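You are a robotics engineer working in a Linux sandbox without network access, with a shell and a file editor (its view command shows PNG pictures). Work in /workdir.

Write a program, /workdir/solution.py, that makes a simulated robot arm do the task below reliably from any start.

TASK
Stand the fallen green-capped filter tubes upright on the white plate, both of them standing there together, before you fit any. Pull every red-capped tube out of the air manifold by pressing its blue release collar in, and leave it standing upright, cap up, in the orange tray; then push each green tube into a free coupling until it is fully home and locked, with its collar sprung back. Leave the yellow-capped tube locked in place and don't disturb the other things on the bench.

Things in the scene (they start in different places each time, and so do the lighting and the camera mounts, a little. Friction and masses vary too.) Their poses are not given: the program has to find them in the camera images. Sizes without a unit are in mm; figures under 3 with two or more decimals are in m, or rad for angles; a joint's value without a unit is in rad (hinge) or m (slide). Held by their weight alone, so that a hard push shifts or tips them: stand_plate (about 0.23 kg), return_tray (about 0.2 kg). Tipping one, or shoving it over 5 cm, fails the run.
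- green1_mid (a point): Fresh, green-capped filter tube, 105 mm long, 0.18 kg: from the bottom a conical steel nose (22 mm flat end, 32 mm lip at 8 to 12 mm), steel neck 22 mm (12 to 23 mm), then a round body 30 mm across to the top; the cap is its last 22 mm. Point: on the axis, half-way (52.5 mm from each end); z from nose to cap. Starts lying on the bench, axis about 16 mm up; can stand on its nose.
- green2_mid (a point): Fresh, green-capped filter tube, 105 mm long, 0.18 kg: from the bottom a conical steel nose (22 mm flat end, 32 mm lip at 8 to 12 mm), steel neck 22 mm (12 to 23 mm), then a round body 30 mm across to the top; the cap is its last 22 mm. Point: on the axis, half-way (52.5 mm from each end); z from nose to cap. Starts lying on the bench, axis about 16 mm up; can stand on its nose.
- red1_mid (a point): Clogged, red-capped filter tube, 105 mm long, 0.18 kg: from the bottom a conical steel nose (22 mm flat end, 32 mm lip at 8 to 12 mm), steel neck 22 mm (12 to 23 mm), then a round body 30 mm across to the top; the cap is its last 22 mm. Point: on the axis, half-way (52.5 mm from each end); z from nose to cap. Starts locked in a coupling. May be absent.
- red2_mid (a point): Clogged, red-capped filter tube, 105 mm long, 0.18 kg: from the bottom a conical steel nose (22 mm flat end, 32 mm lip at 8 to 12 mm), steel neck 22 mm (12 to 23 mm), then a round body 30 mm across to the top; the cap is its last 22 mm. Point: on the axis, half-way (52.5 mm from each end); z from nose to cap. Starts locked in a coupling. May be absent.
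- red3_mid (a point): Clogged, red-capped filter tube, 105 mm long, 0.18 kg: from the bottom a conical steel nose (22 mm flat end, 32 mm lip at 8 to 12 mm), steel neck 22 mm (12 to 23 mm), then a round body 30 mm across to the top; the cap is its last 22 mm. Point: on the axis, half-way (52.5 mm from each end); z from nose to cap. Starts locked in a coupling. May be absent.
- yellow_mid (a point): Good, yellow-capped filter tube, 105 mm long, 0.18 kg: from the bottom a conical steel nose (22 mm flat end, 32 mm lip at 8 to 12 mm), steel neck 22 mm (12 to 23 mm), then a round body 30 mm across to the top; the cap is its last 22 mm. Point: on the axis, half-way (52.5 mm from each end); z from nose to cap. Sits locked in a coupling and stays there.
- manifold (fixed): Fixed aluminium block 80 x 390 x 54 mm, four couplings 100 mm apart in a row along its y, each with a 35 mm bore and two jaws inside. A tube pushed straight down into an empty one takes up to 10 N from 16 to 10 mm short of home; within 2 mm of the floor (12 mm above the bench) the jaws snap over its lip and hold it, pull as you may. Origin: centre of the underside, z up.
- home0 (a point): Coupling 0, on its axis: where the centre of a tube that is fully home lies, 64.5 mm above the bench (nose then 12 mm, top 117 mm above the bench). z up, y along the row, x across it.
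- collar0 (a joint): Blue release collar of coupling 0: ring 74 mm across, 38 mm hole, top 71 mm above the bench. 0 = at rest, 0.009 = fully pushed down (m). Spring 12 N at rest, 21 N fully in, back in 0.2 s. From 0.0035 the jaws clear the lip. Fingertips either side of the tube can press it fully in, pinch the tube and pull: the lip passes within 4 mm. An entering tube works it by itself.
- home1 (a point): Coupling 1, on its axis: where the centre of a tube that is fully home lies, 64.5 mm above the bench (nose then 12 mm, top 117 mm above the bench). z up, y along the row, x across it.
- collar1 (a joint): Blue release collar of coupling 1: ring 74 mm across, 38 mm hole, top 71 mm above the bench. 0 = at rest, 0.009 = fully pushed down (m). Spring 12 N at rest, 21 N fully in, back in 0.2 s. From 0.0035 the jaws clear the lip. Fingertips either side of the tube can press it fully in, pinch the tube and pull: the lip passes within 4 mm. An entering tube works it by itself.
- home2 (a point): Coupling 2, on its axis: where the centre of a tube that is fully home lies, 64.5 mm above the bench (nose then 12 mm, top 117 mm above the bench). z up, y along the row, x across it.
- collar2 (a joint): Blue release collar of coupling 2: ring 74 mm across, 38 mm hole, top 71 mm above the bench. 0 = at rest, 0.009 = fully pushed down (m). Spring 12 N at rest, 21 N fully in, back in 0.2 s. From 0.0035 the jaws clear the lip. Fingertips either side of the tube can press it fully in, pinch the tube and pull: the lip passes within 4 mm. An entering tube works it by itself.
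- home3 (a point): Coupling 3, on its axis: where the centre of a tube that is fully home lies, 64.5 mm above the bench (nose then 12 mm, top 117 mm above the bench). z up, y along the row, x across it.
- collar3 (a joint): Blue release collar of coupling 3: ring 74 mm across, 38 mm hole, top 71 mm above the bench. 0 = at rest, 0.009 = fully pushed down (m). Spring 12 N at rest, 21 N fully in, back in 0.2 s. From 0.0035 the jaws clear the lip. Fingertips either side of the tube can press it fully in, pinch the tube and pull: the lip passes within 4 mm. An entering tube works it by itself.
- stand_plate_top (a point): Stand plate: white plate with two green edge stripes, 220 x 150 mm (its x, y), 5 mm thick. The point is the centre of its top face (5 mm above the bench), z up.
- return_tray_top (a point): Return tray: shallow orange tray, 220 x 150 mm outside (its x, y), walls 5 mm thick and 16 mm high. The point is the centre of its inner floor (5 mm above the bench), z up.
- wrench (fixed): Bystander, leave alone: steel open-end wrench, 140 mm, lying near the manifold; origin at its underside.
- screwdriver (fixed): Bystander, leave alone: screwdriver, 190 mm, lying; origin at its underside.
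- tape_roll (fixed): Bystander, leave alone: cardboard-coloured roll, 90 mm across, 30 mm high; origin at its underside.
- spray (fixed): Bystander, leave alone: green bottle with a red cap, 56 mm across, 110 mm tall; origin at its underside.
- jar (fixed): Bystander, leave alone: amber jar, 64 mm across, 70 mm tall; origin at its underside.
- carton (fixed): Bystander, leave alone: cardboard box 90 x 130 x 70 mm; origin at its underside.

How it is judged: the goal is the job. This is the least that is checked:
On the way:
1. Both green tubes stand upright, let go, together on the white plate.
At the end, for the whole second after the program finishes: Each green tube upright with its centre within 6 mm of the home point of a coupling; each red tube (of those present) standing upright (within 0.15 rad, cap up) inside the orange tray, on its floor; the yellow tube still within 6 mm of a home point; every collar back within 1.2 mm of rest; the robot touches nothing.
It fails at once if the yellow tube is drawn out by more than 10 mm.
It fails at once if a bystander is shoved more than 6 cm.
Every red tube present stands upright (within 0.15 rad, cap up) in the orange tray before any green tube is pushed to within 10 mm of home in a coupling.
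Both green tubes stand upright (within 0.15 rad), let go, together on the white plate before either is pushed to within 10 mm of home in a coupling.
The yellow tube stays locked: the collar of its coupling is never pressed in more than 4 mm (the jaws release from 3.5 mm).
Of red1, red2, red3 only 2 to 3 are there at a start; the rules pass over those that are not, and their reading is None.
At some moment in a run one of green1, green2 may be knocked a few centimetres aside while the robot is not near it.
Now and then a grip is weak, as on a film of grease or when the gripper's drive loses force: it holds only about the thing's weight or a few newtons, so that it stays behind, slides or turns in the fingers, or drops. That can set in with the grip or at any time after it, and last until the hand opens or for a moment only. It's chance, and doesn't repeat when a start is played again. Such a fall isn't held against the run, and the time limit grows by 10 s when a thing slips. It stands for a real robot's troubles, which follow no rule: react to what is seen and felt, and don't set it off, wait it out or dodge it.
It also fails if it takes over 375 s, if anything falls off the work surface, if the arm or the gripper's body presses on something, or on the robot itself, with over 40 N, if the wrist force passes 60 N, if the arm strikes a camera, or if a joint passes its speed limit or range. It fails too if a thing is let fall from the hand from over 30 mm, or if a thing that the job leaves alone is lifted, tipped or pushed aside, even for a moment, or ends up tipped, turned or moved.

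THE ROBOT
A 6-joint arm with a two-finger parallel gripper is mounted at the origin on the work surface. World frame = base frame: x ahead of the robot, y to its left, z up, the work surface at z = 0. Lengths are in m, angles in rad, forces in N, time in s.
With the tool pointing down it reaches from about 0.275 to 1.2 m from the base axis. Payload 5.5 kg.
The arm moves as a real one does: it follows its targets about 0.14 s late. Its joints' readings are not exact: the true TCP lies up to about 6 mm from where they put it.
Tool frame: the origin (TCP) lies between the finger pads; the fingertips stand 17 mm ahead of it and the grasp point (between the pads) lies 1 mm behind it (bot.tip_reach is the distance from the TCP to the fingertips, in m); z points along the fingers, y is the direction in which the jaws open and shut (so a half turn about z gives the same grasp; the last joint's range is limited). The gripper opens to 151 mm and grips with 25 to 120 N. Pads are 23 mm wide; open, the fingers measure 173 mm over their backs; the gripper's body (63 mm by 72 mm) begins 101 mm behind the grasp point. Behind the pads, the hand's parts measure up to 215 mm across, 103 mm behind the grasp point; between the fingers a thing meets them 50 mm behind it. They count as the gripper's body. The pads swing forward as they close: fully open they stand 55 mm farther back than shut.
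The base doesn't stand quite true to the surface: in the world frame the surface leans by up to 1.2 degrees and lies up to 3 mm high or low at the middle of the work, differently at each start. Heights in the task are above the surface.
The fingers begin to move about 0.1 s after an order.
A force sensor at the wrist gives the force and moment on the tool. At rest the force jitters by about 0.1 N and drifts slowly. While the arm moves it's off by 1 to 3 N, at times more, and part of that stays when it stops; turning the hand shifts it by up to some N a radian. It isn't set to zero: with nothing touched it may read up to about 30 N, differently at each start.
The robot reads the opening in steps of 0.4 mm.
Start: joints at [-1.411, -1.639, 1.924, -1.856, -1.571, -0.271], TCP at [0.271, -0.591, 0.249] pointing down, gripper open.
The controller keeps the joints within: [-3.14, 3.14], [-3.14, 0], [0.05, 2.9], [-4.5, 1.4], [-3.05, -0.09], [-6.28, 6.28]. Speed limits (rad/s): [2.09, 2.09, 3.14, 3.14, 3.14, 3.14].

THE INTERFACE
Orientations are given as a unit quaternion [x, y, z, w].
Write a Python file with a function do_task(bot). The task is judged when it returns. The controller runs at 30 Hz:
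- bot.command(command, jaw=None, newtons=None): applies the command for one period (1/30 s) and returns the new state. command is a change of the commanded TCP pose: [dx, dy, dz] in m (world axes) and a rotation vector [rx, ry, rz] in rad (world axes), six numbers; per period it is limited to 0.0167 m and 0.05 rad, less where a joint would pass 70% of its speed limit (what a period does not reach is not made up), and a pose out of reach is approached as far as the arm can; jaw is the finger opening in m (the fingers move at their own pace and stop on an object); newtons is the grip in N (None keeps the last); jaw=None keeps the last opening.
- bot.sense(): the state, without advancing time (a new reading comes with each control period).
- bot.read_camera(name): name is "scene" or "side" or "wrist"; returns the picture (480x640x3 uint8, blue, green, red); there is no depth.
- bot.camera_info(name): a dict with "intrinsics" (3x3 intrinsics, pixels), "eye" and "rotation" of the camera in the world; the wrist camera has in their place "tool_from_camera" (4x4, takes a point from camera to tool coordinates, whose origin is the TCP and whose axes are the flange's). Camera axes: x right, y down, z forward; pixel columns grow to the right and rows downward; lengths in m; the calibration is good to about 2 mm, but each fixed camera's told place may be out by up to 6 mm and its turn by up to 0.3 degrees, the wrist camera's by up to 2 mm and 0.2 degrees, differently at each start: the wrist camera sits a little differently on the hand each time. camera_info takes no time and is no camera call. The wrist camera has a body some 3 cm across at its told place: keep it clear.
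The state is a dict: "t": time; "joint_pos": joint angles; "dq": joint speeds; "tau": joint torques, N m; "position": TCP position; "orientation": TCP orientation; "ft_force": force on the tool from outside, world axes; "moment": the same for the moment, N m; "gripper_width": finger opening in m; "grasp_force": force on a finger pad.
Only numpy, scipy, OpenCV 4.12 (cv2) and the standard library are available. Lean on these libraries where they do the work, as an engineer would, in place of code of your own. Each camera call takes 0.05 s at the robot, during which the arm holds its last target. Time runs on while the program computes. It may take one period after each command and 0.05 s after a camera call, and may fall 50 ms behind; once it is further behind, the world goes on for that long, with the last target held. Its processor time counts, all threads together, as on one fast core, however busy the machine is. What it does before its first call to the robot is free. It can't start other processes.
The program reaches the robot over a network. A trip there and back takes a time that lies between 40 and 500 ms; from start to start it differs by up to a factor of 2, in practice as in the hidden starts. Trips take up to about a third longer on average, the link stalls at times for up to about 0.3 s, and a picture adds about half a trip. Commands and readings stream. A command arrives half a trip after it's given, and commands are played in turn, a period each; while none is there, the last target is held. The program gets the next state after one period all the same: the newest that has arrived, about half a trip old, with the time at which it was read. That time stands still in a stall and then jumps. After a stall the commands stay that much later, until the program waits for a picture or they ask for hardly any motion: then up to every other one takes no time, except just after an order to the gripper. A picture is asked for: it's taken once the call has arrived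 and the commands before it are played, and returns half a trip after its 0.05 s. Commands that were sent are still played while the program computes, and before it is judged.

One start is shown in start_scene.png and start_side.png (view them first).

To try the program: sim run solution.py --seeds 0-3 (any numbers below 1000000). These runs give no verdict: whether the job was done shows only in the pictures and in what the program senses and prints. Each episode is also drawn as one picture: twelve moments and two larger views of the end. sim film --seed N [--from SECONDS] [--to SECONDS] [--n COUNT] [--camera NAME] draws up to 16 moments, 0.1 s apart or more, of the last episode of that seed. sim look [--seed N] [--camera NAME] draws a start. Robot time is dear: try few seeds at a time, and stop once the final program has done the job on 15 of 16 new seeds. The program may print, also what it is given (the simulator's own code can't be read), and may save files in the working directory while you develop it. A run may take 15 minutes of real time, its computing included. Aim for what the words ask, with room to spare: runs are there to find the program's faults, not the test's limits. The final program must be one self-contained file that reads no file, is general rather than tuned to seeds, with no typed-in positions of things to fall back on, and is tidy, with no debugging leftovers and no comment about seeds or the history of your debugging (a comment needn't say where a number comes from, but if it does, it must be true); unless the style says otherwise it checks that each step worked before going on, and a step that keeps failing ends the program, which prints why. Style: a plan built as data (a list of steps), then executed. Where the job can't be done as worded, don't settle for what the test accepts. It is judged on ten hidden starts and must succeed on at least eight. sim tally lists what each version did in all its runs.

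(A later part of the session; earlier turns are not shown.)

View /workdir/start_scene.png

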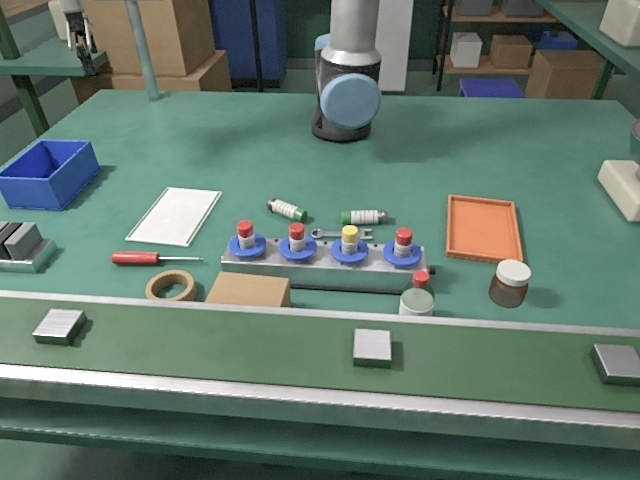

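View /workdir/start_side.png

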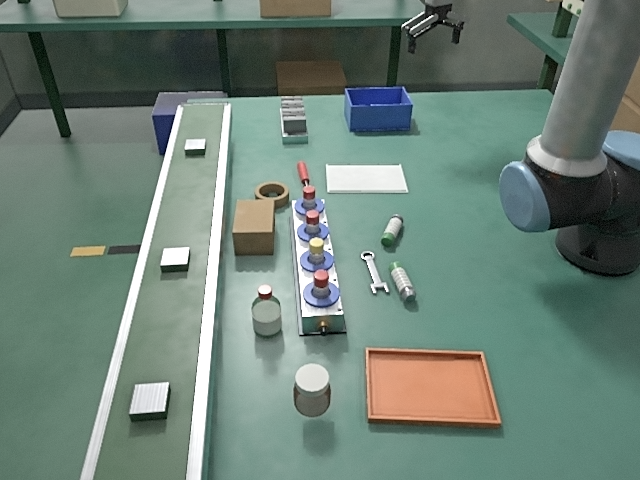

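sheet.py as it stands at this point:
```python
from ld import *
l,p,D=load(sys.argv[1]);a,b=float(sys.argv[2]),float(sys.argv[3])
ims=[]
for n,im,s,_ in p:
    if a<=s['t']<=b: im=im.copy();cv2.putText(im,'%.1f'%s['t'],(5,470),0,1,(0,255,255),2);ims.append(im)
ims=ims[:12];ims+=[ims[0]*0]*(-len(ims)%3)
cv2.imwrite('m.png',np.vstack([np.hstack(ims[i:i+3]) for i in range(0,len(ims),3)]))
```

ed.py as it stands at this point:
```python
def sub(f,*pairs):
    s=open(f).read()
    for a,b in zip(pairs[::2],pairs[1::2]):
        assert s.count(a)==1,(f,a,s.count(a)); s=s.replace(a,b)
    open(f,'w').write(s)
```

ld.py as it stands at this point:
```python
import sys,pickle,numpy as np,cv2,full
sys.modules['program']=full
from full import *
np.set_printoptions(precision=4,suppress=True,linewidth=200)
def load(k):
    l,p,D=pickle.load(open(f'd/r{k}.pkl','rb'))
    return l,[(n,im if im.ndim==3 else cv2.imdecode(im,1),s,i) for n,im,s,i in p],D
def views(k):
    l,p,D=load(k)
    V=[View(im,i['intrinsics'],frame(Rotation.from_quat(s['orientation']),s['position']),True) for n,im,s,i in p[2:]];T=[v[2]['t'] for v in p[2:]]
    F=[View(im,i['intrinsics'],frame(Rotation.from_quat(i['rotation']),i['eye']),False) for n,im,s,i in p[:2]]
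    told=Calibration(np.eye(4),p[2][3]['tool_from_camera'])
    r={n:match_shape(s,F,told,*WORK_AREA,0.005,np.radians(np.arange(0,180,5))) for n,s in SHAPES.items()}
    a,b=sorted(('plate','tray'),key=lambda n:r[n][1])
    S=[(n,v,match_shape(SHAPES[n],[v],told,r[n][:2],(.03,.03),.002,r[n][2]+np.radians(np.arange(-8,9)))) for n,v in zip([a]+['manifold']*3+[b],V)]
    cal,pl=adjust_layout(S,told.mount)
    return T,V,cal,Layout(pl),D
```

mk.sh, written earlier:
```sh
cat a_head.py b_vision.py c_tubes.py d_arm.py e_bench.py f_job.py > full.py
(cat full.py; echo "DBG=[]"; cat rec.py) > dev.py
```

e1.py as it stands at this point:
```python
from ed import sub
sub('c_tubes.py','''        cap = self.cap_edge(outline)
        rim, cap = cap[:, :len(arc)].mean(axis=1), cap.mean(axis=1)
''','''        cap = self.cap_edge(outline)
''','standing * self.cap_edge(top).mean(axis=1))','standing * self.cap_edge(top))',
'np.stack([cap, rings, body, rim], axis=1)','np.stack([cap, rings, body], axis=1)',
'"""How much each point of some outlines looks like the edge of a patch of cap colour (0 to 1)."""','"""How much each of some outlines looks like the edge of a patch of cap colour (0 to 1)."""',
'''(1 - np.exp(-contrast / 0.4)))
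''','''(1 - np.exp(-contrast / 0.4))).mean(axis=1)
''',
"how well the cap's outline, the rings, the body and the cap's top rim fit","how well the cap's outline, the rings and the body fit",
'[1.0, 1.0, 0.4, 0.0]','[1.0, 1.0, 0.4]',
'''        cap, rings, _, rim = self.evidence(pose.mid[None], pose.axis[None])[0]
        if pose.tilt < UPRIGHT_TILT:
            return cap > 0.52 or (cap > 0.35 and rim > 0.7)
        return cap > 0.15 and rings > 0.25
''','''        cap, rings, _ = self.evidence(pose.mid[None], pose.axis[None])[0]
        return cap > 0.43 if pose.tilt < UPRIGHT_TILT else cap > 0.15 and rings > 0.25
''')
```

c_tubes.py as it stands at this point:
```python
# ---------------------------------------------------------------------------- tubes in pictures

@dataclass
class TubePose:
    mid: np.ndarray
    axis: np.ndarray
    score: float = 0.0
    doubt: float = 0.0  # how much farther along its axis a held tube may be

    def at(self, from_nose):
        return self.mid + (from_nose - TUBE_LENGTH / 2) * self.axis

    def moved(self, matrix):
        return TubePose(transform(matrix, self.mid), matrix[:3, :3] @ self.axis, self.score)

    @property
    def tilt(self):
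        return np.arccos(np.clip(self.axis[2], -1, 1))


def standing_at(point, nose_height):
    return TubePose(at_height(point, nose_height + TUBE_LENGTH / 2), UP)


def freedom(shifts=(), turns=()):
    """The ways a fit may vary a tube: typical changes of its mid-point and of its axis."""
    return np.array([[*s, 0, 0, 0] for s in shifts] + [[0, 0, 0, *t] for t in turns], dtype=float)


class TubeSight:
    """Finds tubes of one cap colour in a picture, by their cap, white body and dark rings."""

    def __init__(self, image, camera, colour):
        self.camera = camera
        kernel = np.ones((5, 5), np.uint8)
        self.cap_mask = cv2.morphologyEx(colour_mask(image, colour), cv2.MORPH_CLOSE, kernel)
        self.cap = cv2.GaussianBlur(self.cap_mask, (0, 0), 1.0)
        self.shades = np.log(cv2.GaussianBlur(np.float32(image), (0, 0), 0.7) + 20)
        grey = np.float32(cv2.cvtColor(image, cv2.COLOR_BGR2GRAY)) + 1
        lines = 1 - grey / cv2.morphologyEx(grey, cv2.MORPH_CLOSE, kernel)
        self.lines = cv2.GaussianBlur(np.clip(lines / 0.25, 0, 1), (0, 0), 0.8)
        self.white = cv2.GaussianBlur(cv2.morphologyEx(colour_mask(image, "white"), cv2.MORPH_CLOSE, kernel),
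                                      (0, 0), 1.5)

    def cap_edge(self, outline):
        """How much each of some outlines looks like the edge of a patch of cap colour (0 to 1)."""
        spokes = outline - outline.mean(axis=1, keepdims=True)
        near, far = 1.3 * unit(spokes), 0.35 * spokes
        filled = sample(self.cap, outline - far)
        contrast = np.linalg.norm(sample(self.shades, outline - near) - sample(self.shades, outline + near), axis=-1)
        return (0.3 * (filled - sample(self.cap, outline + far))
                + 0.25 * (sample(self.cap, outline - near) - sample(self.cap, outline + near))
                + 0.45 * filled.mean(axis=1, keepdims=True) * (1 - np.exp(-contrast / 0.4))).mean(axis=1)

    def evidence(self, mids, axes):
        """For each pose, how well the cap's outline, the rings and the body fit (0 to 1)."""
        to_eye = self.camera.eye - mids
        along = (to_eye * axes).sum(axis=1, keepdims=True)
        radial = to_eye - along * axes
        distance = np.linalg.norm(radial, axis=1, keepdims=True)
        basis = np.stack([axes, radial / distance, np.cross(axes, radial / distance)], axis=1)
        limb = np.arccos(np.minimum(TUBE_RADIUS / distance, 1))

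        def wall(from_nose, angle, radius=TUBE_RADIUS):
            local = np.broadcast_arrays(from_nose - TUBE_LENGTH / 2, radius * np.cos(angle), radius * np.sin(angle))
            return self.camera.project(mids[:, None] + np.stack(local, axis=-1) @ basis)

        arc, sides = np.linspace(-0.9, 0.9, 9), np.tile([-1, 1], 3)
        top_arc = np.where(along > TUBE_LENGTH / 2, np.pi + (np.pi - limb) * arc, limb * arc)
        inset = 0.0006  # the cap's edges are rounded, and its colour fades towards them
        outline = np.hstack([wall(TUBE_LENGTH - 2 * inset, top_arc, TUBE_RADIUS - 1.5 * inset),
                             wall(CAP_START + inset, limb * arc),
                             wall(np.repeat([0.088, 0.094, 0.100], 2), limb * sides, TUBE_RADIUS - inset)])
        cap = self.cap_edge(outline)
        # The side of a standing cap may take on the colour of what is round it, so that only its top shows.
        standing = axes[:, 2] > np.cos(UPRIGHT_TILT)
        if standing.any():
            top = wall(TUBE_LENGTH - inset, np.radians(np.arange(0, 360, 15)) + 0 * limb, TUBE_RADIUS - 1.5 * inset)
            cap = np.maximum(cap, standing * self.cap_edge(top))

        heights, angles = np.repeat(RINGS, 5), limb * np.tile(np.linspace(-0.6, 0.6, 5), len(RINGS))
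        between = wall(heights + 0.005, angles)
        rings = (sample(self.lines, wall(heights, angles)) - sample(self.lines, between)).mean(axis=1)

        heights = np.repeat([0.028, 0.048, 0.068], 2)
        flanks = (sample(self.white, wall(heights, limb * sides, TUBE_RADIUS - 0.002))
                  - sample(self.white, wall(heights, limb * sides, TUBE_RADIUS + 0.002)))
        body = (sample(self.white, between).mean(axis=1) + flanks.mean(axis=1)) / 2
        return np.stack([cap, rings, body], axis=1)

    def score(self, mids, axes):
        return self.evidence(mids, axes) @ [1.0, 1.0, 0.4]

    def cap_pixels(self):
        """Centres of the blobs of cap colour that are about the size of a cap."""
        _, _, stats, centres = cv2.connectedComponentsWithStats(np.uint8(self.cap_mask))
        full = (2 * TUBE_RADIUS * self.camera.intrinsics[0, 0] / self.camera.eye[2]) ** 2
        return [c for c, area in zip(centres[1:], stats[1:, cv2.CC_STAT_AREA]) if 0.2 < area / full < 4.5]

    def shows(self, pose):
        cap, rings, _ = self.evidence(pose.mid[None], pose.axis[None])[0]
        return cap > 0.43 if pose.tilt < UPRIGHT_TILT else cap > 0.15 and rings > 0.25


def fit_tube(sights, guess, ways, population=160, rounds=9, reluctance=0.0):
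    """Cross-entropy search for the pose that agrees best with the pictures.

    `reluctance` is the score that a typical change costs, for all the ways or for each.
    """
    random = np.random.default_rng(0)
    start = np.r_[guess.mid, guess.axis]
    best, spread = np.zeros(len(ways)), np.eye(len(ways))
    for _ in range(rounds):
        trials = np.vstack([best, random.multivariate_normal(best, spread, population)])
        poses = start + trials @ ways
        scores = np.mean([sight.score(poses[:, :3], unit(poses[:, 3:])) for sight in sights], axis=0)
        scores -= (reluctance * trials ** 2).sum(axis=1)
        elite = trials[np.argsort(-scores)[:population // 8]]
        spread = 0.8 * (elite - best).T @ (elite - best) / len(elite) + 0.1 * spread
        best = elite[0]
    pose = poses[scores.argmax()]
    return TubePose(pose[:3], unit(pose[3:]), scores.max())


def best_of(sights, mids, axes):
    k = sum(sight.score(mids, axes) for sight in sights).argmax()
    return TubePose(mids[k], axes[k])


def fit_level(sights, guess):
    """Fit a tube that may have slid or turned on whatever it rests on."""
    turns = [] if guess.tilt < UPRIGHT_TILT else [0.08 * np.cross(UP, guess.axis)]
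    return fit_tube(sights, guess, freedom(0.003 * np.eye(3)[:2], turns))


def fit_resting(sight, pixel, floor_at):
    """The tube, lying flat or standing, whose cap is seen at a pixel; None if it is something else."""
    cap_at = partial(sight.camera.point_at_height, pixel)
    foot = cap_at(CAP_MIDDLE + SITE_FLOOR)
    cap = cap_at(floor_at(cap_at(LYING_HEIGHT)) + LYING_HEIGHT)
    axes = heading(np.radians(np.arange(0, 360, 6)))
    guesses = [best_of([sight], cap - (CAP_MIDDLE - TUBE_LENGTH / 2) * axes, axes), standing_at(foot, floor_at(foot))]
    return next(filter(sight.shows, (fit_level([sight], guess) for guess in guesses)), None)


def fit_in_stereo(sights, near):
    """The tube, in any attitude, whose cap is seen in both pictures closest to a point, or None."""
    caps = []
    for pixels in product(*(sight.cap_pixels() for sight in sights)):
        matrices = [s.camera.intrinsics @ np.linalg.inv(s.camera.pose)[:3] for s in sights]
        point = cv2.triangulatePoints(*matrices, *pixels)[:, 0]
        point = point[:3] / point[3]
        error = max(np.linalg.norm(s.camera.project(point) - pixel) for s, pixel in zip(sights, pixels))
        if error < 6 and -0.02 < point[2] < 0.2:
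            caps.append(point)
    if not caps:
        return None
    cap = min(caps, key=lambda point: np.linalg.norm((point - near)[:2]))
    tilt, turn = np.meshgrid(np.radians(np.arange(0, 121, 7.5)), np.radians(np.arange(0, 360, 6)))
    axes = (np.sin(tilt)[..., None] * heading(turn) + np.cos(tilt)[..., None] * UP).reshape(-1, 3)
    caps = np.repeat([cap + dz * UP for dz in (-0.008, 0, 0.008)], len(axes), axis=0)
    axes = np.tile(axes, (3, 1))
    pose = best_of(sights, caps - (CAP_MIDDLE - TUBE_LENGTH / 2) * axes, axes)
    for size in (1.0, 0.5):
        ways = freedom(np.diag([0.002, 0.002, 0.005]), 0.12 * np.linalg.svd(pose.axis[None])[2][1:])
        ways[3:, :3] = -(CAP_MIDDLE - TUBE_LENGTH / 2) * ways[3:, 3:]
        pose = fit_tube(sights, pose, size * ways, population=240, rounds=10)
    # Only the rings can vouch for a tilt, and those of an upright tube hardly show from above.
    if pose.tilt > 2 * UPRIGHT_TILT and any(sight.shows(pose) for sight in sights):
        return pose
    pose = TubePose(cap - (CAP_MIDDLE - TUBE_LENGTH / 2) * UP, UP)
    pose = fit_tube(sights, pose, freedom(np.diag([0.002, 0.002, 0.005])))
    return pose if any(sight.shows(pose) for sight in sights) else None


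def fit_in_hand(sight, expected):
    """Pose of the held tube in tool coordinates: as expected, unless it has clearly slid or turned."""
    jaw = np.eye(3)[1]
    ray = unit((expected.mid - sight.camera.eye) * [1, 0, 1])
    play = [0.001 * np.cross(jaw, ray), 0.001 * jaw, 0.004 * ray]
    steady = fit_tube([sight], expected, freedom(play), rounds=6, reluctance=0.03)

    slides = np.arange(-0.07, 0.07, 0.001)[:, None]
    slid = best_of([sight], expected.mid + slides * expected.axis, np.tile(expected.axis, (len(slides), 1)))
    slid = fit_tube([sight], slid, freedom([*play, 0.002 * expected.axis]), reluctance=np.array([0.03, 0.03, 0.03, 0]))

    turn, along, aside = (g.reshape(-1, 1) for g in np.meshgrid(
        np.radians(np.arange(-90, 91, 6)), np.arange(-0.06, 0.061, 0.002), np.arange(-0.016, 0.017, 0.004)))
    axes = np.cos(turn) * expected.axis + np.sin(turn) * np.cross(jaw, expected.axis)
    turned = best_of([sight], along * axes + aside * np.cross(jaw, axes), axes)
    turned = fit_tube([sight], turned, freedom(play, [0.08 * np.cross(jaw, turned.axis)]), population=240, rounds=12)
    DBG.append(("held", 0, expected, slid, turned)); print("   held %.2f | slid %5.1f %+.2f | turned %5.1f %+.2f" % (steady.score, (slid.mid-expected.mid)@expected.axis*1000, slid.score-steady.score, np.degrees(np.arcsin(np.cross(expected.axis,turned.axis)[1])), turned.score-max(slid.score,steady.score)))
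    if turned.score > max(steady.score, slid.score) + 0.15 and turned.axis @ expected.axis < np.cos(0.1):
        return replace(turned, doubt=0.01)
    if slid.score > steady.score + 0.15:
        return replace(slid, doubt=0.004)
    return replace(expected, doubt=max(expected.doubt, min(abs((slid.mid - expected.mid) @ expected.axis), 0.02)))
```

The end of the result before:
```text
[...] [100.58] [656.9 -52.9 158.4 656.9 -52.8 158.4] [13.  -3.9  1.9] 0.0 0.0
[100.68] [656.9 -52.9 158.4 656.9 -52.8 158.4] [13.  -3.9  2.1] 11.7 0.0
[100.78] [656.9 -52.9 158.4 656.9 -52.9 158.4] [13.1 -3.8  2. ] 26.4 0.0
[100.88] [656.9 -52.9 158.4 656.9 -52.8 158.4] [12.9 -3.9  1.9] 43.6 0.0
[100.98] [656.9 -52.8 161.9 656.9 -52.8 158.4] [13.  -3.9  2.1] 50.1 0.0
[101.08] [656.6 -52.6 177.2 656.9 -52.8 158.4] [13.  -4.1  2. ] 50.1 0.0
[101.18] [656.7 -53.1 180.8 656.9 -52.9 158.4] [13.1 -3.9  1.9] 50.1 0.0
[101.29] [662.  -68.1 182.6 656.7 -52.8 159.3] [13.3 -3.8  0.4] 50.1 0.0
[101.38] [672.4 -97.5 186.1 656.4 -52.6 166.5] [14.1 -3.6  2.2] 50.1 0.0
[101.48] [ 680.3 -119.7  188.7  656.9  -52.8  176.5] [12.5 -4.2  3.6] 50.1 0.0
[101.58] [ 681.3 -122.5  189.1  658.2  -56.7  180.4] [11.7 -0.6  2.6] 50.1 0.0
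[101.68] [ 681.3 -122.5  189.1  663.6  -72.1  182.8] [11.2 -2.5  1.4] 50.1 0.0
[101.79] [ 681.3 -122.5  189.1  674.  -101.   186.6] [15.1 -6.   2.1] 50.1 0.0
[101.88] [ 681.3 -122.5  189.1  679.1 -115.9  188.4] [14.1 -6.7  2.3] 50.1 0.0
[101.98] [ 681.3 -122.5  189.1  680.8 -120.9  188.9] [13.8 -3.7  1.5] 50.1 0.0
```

```bash
cd /workdir && ls d | tr '\n' ' '; python3 sheet.py 4881 133 160
```

View /workdir/m.png

```text
ih.pkl ih2.pkl p170.pkl p821.pkl r0265.pkl r0402.pkl r2853.pkl r3838.pkl r4420.pkl r4423.pkl r4508.pkl r4881.pkl r5275.pkl r6215.pkl r7309.pkl r8308.pkl r9512.pkl rA.pkl st.pkl w0.png
```

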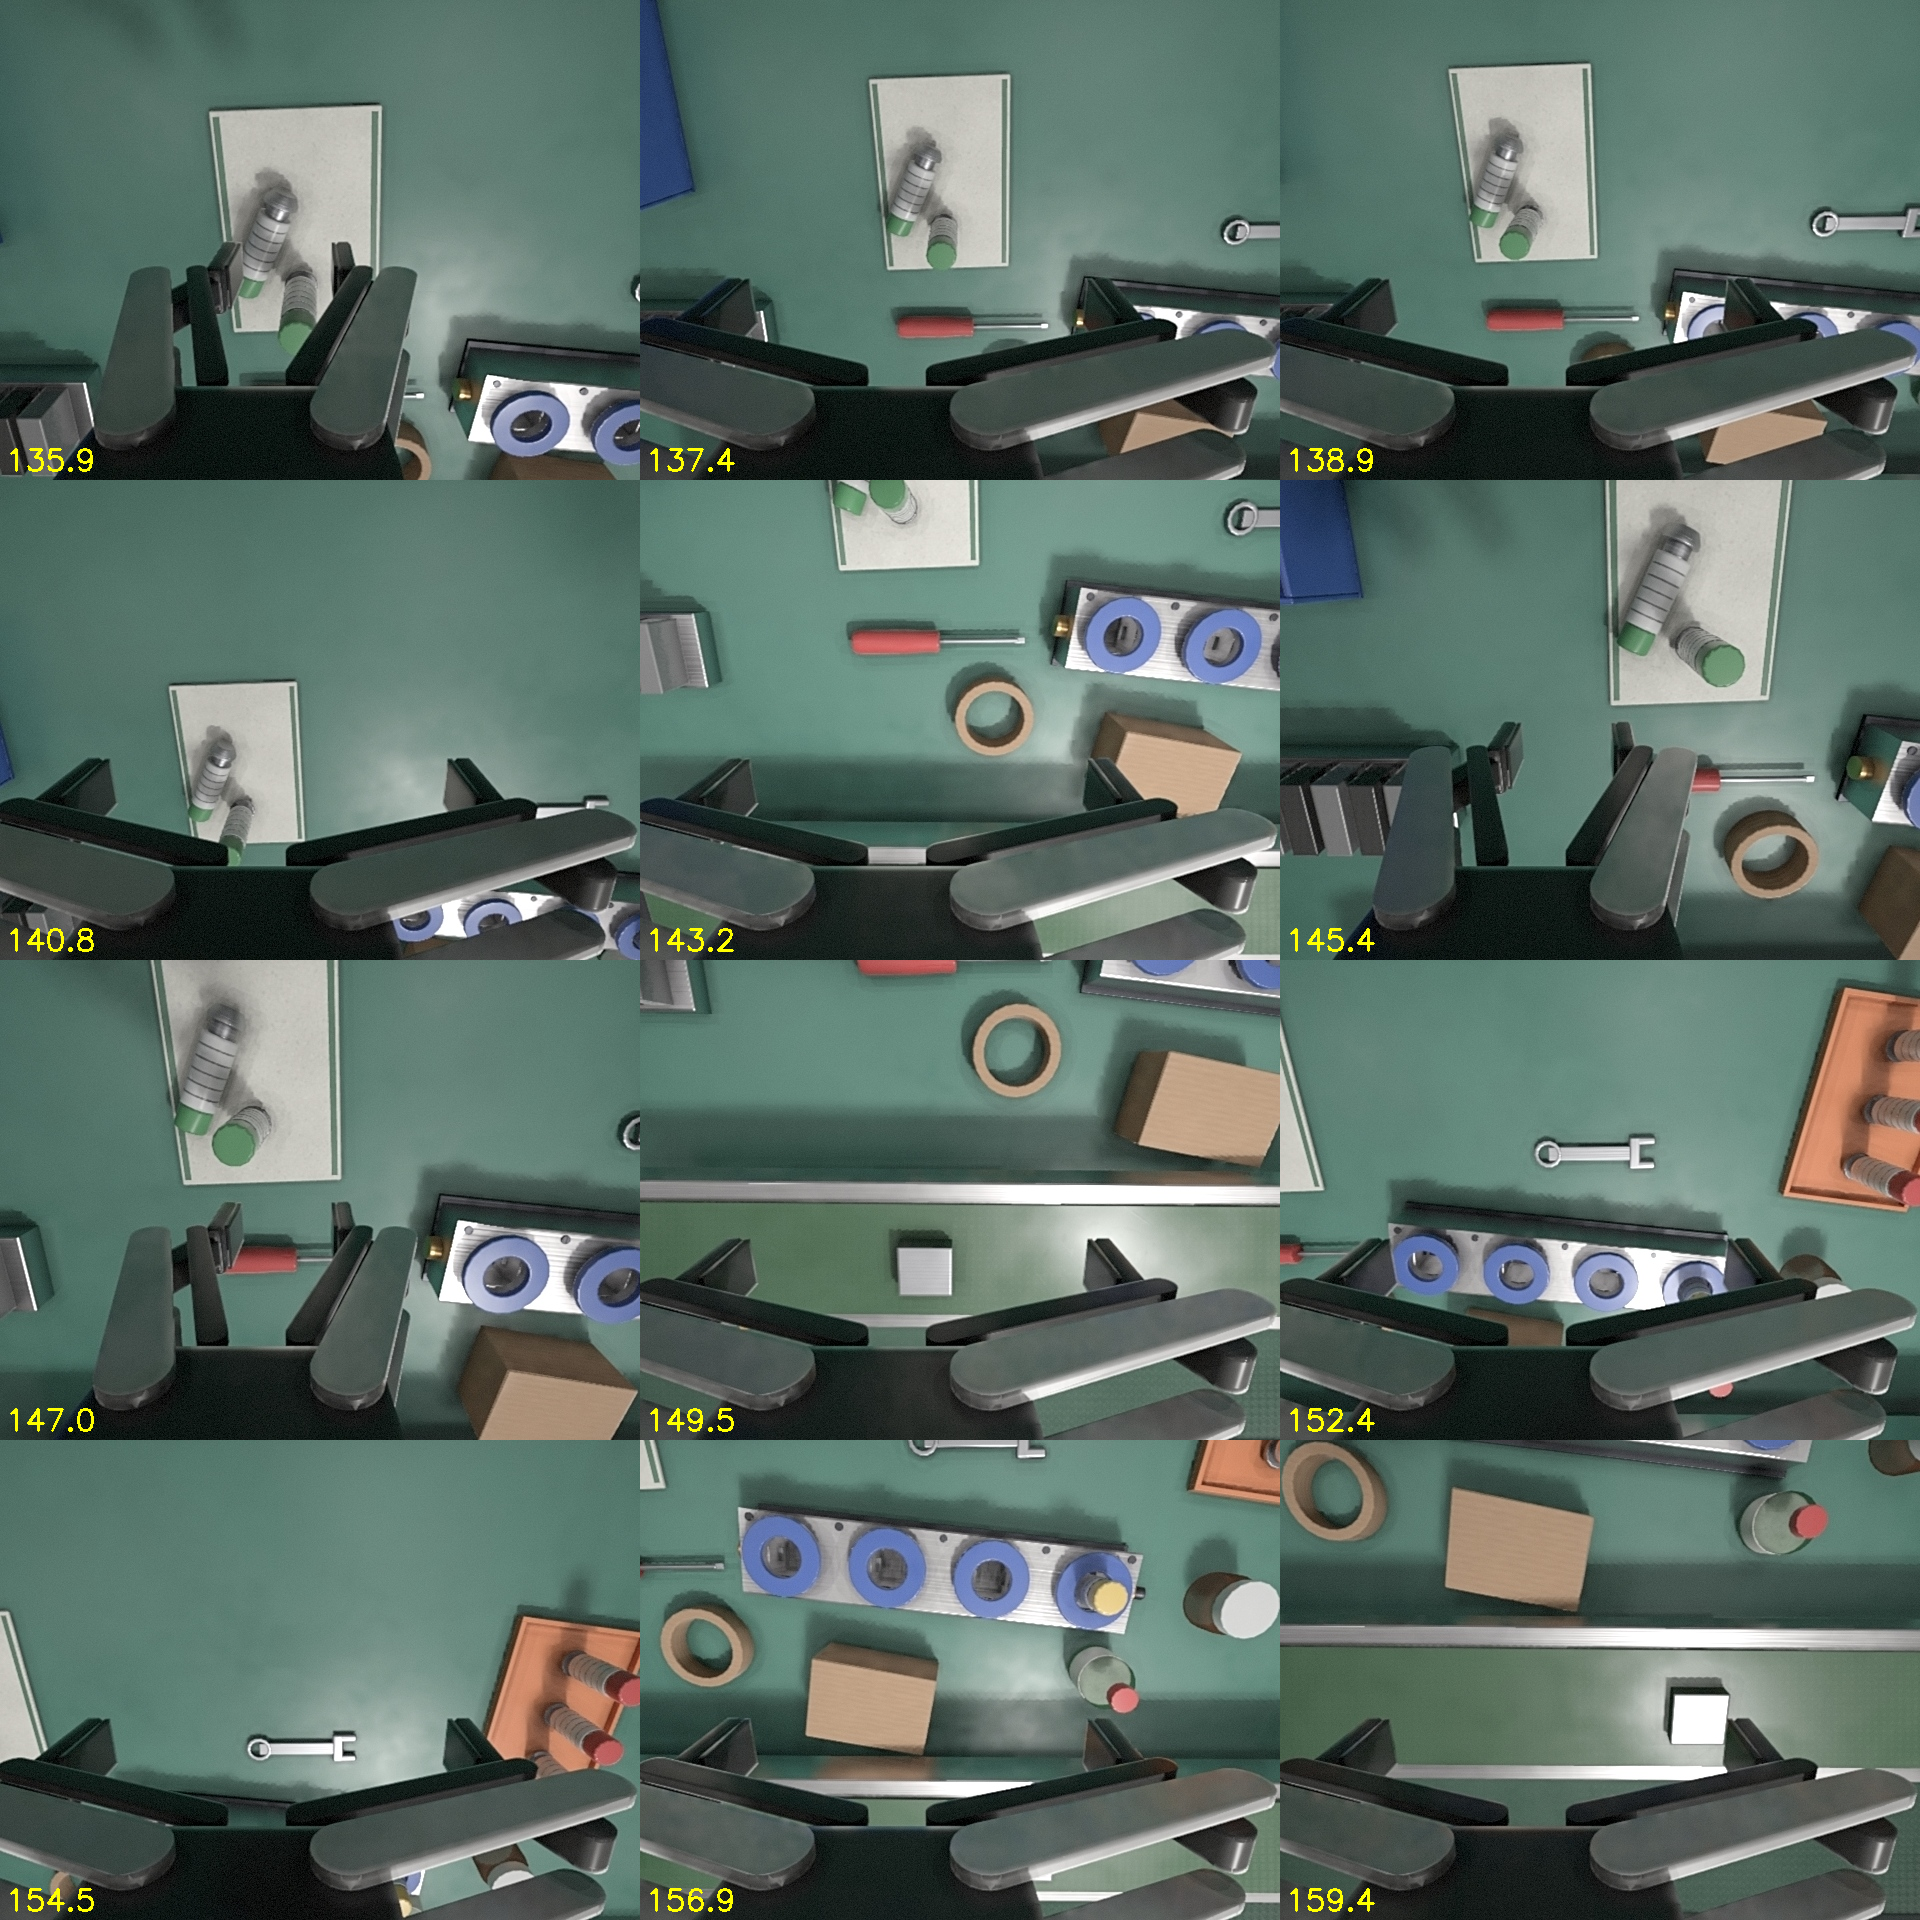

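```bash
cd /workdir && cat > e1.py <<'E'
from ed import sub
sub('c_tubes.py','''        """Centres of the blobs of cap colour that are about the size of a cap."""
        _, _, stats, centres = cv2.connectedComponentsWithStats(np.uint8(self.cap_mask))
        full = (2 * TUBE_RADIUS * self.camera.intrinsics[0, 0] / self.camera.eye[2]) ** 2
        return [c for c, area in zip(centres[1:], stats[1:, cv2.CC_STAT_AREA]) if 0.2 < area / full < 4.5]
''','''        """Centres of the cap-sized blobs of cap colour, less any thin stripe that joins onto them."""
        width = 2 * TUBE_RADIUS * self.camera.intrinsics[0, 0] / self.camera.eye[2]
        mask, disc = np.uint8(self.cap_mask), cv2.getStructuringElement(cv2.MORPH_ELLIPSE, (int(width / 2) | 1,) * 2)
        thick, (_, labels) = cv2.morphologyEx(mask, cv2.MORPH_OPEN, disc), cv2.connectedComponents(mask)
        mask = np.where(np.isin(labels, labels[thick > 0]), thick, mask)
        _, _, stats, centres = cv2.connectedComponentsWithStats(mask)
        return [c for c, area in zip(centres[1:], stats[1:, cv2.CC_STAT_AREA]) if 0.2 < area / width ** 2 < 4.5]
''')
E
python3 e1.py; sh mk.sh 7; cat > q4.py <<'E'
from ld import *
k=sys.argv[1];T,V,cal,L,D=views(k)
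for t,v in zip(T,V):
    if not float(sys.argv[2])<t<float(sys.argv[3]): continue
    s=TubeSight(v.image,v.camera(cal),sys.argv[4]);o=[]
    for px in s.cap_pixels():
        q=fit_resting(s,px,L.floor_at)
        o.append((px.round(),q and (q.mid,q.axis.round(2),s.evidence(q.mid[None],q.axis[None])[0].round(2))))
    print(round(t,1),o)
E
OMP_NUM_THREADS=1 python3 q4.py 4881 133 175 green
```

```text
135.9 [(array([374., 160.]), None), (array([221., 187.]), None), (array([250., 289.]), None), (array([370., 329.]), None), (array([295., 331.]), (array([ 0.5381, -0.3647,  0.0575]), array([0., 0., 1.]), array([0.6 , 0.17, 0.43], dtype=float32))), (array([346., 384.]), None), (array([264., 391.]), None)]
137.4 [(array([365., 120.]), None), (array([257., 226.]), (array([ 0.5064, -0.4042,  0.0575]), array([0., 0., 1.]), array([0.45, 0.02, 0.55], dtype=float32))), (array([301., 255.]), (array([ 0.5376, -0.3645,  0.0575]), array([0., 0., 1.]), array([0.69, 0.03, 0.41], dtype=float32))), (array([430., 311.]), None), (array([459., 316.]), None), (array([442., 381.]), None), (array([347., 402.]), None), (array([390., 399.]), None), (array([153., 397.]), None)]
138.9 [(array([309., 121.]), None), (array([201., 218.]), (array([ 0.5099, -0.3932,  0.0575]), array([0., 0., 1.]), array([0.45, 0.04, 0.42], dtype=float32))), (array([234., 245.]), (array([ 0.5373, -0.3647,  0.0575]), array([0., 0., 1.]), array([0.72, 0.04, 0.43], dtype=float32))), (array([457., 301.]), None), (array([326., 350.]), None), (array([600., 359.]), None), (array([105., 389.]), None), (array([366., 402.]), None), (array([487., 391.]), None), (array([153., 414.]), None)]
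140.8 [(array([197., 335.]), (array([ 0.5017, -0.4032,  0.0205]), array([ 0.91, -0.42,  0.  ]), array([0.36, 0.32, 0.48], dtype=float32))), (array([520., 353.]), None), (array([233., 371.]), (array([ 0.5374, -0.3661,  0.0575]), array([0., 0., 1.]), array([0.45, 0.11, 0.47], dtype=float32))), (array([367., 409.]), None), (array([474., 390.]), None)]
143.2 [(array([207.,  18.]), (array([ 0.5451, -0.3949,  0.0575]), array([0., 0., 1.]), array([ 0.56, -0.  ,  0.53], dtype=float32))), (array([247.,  13.]), (array([ 0.5382, -0.3625,  0.0575]), array([0., 0., 1.]), array([0.52, 0.04, 0.42], dtype=float32))), (array([335.,  39.]), None), (array([337., 207.]), None), (array([357., 238.]), None), (array([ 93., 291.]), None), (array([480., 311.]), None), (array([345., 355.]), None), (array([216., 369.]), None), (array([225., 408.]), None), (array([298., 423.]), None), (array([ 40., 438.]), None), (array([230., 448.]), None), (array([257., 440.]), None), (array([423., 452.]), None), (array([620., 463.]), None)]
145.4 [(array([495., 103.]), None), (array([353., 159.]), (array([ 0.4936, -0.3966,  0.0205]), array([ 0.91, -0.41,  0.  ]), array([0.66, 0.73, 0.7 ], dtype=float32))), (array([441., 185.]), (array([ 0.5383, -0.3633,  0.0575]), array([0., 0., 1.]), array([0.75, 0.07, 0.46], dtype=float32))), (array([575., 292.]), None), (array([329., 324.]), None), (array([593., 406.]), None), (array([343., 414.]), None)]
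147.0 [(array([332.,  96.]), (array([ 0.484 , -0.3104,  0.0575]), array([0., 0., 1.]), array([ 0.52,  0.  , -0.06], dtype=float32))), (array([191., 161.]), (array([ 0.4928, -0.3978,  0.0205]), array([ 0.91, -0.4 ,  0.  ]), array([0.63, 0.73, 0.72], dtype=float32))), (array([233., 184.]), (array([ 0.5373, -0.3632,  0.0575]), array([0., 0., 1.]), array([0.74, 0.03, 0.43], dtype=float32))), (array([229., 250.]), None), (array([345., 303.]), None), (array([426., 288.]), None), (array([208., 360.]), None), (array([368., 352.]), None), (array([301., 370.]), None), (array([460., 397.]), None), (array([247., 392.]), None), (array([161., 409.]), None), (array([366., 418.]), None)]
149.5 [(array([375.,  88.]), None), (array([377.,  93.]), None), (array([486., 144.]), None), (array([591., 100.]), None), (array([557., 205.]), None), (array([356., 215.]), None), (array([624., 289.]), None), (array([ 78., 318.]), (array([ 0.9771, -0.5682,  0.0525]), array([0., 0., 1.]), array([0.46, 0.  , 0.01], dtype=float32))), (array([258., 379.]), None), (array([380., 409.]), None), (array([242., 406.]), None), (array([ 36., 437.]), None), (array([243., 441.]), None)]
152.4 [(array([525., 140.]), None), (array([ 16., 151.]), None), (array([ 42., 317.]), None), (array([504., 327.]), (array([0.6645, 0.2287, 0.0525]), array([0., 0., 1.]), array([0.47, 0.01, 0.04], dtype=float32))), (array([610., 338.]), None), (array([567., 350.]), None), (array([510., 369.]), None), (array([230., 356.]), None), (array([ 37., 388.]), None), (array([130., 423.]), None), (array([577., 440.]), None)]
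154.5 [(array([529., 218.]), None), (array([ 20., 238.]), None), (array([ 92., 315.]), None), (array([538., 344.]), None), (array([ 32., 361.]), None), (array([416., 392.]), None), (array([319., 405.]), None)]
156.9 [(array([11., 19.]), None), (array([578.,  48.]), None), (array([563., 159.]), None), (array([ 69., 203.]), None), (array([ 67., 204.]), None), (array([213., 266.]), None), (array([437., 216.]), None), (array([295., 299.]), None), (array([543., 325.]), None), (array([121., 333.]), None), (array([485., 330.]), (array([0.8647, 0.1927, 0.0525]), array([0., 0., 1.]), array([0.55, 0.02, 0.  ], dtype=float32))), (array([ 99., 348.]), None), (array([257., 371.]), None), (array([624., 414.]), None), (array([538., 423.]), None), (array([ 32., 434.]), None), (array([411., 468.]), (array([1.0501, 0.1322, 0.0525]), array([0., 0., 1.]), array([ 0.56, -0.01,  0.49], dtype=float32))), (array([621., 472.]), (array([1.053 , 0.3859, 0.0525]), array([0., 0., 1.]), array([0.64, 0.04, 0.19], dtype=float32)))]
159.4 [(array([68., 62.]), None), (array([604.,  24.]), None), (array([54., 52.]), None), (array([239., 135.]), None), (array([462.,  86.]), None), (array([514., 109.]), None), (array([ 98., 182.]), None), (array([408., 257.]), None), (array([457., 311.]), None), (array([ 82., 315.]), None), (array([517., 325.]), None), (array([ 96., 343.]), None), (array([ 29., 376.]), None), (array([119., 400.]), None), (array([ 36., 437.]), None), (array([140., 473.]), None)]
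162.4 [(array([225., 115.]), None), (array([627.,  43.]), None), (array([594., 217.]), None), (array([467., 295.]), None), (array([ 91., 297.]), None), (array([181., 341.]), None), (array([ 24., 379.]), None), (array([502., 358.]), None), (array([ 74., 375.]), None), (array([148., 408.]), None)]
165.3 [(array([ 54., 181.]), None), (array([ 29., 182.]), None), (array([223., 199.]), None), (array([498., 204.]), None), (array([577., 215.]), None), (array([321., 281.]), None), (array([543., 260.]), None), (array([247., 321.]), None), (array([ 95., 338.]), None), (array([257., 383.]), None), (array([444., 430.]), None)]
166.9 [(array([132., 221.]), None), (array([ 50., 325.]), None), (array([312., 364.]), None), (array([385., 469.]), None)]
169.6 [(array([601., 107.]), None), (array([302., 149.]), None), (array([ 92., 319.]), None), (array([583., 348.]), None), (array([485., 386.]), None), (array([255., 388.]), None), (array([394., 402.]), None), (array([556., 425.]), None), (array([341., 412.]), None)]
172.0 [(array([306.,  24.]), None), (array([627.,  97.]), None), (array([289., 106.]), None), (array([186., 187.]), None), (array([142., 192.]), None), (array([ 20., 224.]), None), (array([162., 233.]), None), (array([478., 300.]), None), (array([ 31., 292.]), None), (array([543., 336.]), None), (array([400., 349.]), None), (array([149., 380.]), None), (array([623., 438.]), None), (array([208., 428.]), None), (array([522., 417.]), (array([1.0153, 0.5971, 0.0525]), array([0., 0., 1.]), array([0.46, 0.02, 0.24], dtype=float32))), (array([245., 417.]), None), (array([ 10., 419.]), None), (array([257., 459.]), None), (array([ 53., 446.]), (array([1.0641, 0.0484, 0.0525]), array([0., 0., 1.]), array([0.47, 0.03, 0.04], dtype=float32))), (array([434., 453.]), None)]
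174.4 [(array([152.,  13.]), None), (array([192.,  44.]), None), (array([  6., 102.]), None), (array([140.,  60.]), None), (array([589., 324.]), None), (array([624., 422.]), None), (array([ 36., 437.]), None), (array([252., 437.]), None), (array([204., 455.]), None)]
```

```bash
cd /workdir && cat > q5.py <<'E'
from ld import *
ims=[]
for a in sys.argv[2:]:
    k,ts=a.split(':');l,p,D=load(k)
    for t in ts.split(','):
        n,im,s,_=min(p,key=lambda v:abs(v[2]['t']-float(t)));m=colour_mask(im,sys.argv[1]);im=im.copy();im[m>0]=(255,0,255);cv2.putText(im,'%s %.1f'%(k,s['t']),(5,470),0,1,(0,255,255),2);ims.append(im)
ims+=[ims[0]*0]*(-len(ims)%3)
cv2.imwrite('m.png',np.vstack([np.hstack(ims[i:i+3]) for i in range(0,len(ims),3)]))
E
python3 q5.py green 4881:137.4,147,156.9,152.4 4420:219,222
```

View /workdir/m.png

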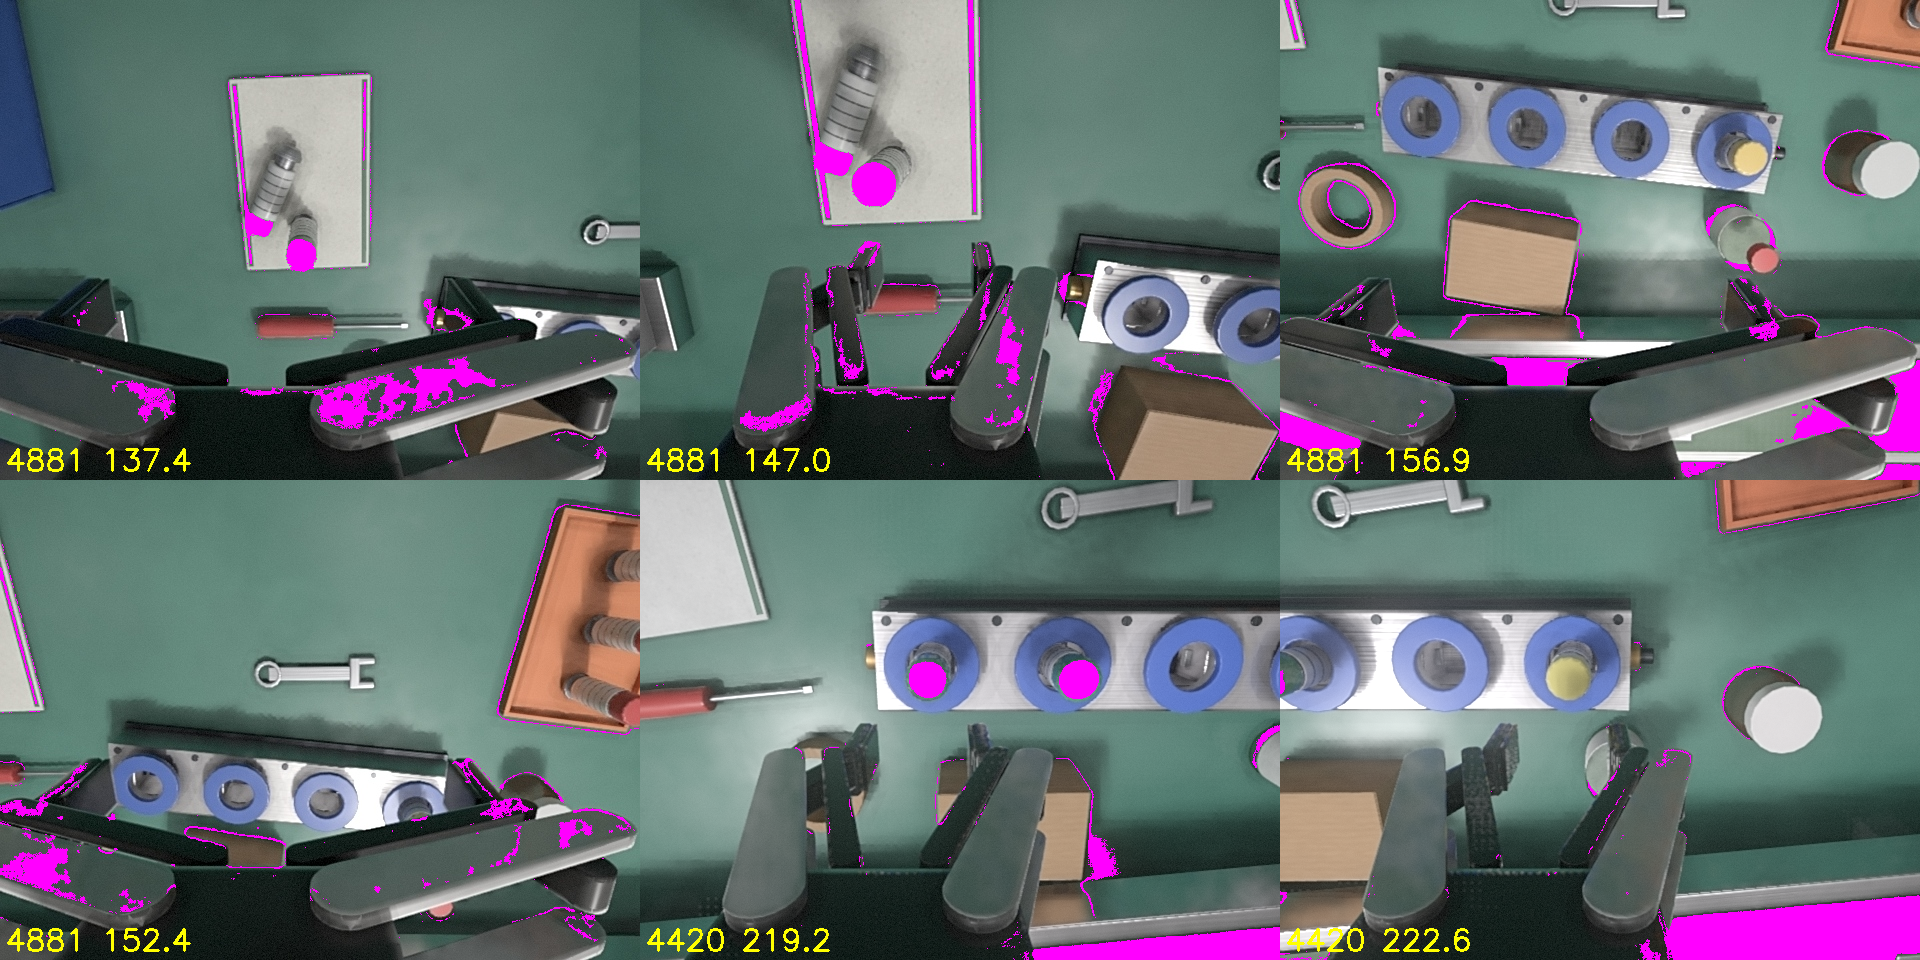

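```bash
cd /workdir && cat > q6.py <<'E'
from ld import *
T,V,cal,L,D=views('4881')
v=V[int(np.argmin(abs(np.array(T)-147)))]
s=TubeSight(v.image,v.camera(cal),'green')
q=standing_at([0.484,-0.3104],.005)
print(s.camera.project(q.at(.105)),s.evidence(q.mid[None],q.axis[None]))
print((s.cap[90:100:3,300:360:3]*9).astype(int))
for t in (137.4,138.9):
  v=V[int(np.argmin(abs(np.array(T)-t)))]
  s=TubeSight(v.image,v.camera(cal),'green')
  q=fit_level([s],TubePose(np.array([0.4932,-0.397,0.0205]),unit(np.array([.91,-.41,0]))))
  print(q,s.evidence(q.mid[None],q.axis[None]))
  for px in s.cap_pixels()[:3]:
    cap=s.camera.point_at_height(px,.0205);axes = heading(np.radians(np.arange(0, 360, 6)))
    g=best_of([s], cap - (CAP_MIDDLE - TUBE_LENGTH / 2) * axes, axes);q=fit_level([s],g);print(px,g,q,s.evidence(q.mid[None],q.axis[None]))
E
OMP_NUM_THREADS=1 python3 q6.py
```

```text
[312.2989 100.1046] [[ 0.5133  0.0022 -0.0635]]
[[0 0 0 0 0 0 0 0 0 0 6 8 0 0 0 0 0 0 0 0]
 [0 0 0 0 0 0 0 0 0 0 6 8 0 0 0 0 0 0 0 0]
 [0 0 0 0 0 0 0 0 0 0 6 8 0 0 0 0 0 0 0 0]
 [0 0 0 0 0 0 0 0 0 0 6 8 0 0 0 0 0 0 0 0]]
TubePose(mid=array([ 0.4931, -0.398 ,  0.0205]), axis=array([ 0.9123, -0.4094,  0.    ]), score=np.float64(1.468122124671936), doubt=0.0) [[0.6276 0.5761 0.6609]]
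[364.5816 120.3367] TubePose(mid=array([ 0.3968, -0.3343,  0.0205]), axis=array([0.5  , 0.866, 0.   ]), score=0.0, doubt=0.0) TubePose(mid=array([ 0.3858, -0.3352,  0.0205]), axis=array([0.3474, 0.9377, 0.    ]), score=np.float64(0.31049429401755335), doubt=0.0) [[0.0781 0.0317 0.5017]]
[256.7711 225.6733] TubePose(mid=array([ 0.4931, -0.4226,  0.0205]), axis=array([0.9945, 0.1045, 0.    ]), score=0.0, doubt=0.0) TubePose(mid=array([ 0.4921, -0.4214,  0.0205]), axis=array([0.9971, 0.0755, 0.    ]), score=np.float64(0.8115970700979233), doubt=0.0) [[0.5546 0.063  0.4849]]
[300.5663 255.0191] TubePose(mid=array([ 0.531 , -0.3553,  0.0205]), axis=array([ 0.9511, -0.309 ,  0.    ]), score=0.0, doubt=0.0) TubePose(mid=array([ 0.5339, -0.3519,  0.0205]), axis=array([ 0.9306, -0.3659,  0.    ]), score=np.float64(0.6748059496283532), doubt=0.0) [[0.4387 0.0924 0.3593]]
TubePose(mid=array([ 0.4926, -0.3989,  0.0205]), axis=array([ 0.9163, -0.4005,  0.    ]), score=np.float64(1.42942271232605), doubt=0.0) [[0.6108 0.5865 0.5805]]
[308.6    120.6583] TubePose(mid=array([ 0.3922, -0.3154,  0.0205]), axis=array([0.866, 0.5  , 0.   ]), score=0.0, doubt=0.0) TubePose(mid=array([ 0.3934, -0.3182,  0.0205]), axis=array([0.8999, 0.436 , 0.    ]), score=np.float64(0.39078418612480165), doubt=0.0) [[0.1238 0.0677 0.4983]]
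[200.8383 217.9625] TubePose(mid=array([ 0.4939, -0.4188,  0.0205]), axis=array([1., 0., 0.]), score=0.0, doubt=0.0) TubePose(mid=array([ 0.4926, -0.4181,  0.0205]), axis=array([ 0.9999, -0.0154,  0.    ]), score=np.float64(0.9006717465817928), doubt=0.0) [[0.6187 0.0614 0.5514]]
[234.4221 244.8285] TubePose(mid=array([ 0.5723, -0.4236,  0.0205]), axis=array([-0.1045,  0.9945,  0.    ]), score=0.0, doubt=0.0) TubePose(mid=array([ 0.5741, -0.4215,  0.0205]), axis=array([-0.1598,  0.9871,  0.    ]), score=np.float64(0.8532138556241989), doubt=0.0) [[0.5016 0.1847 0.4173]]
```

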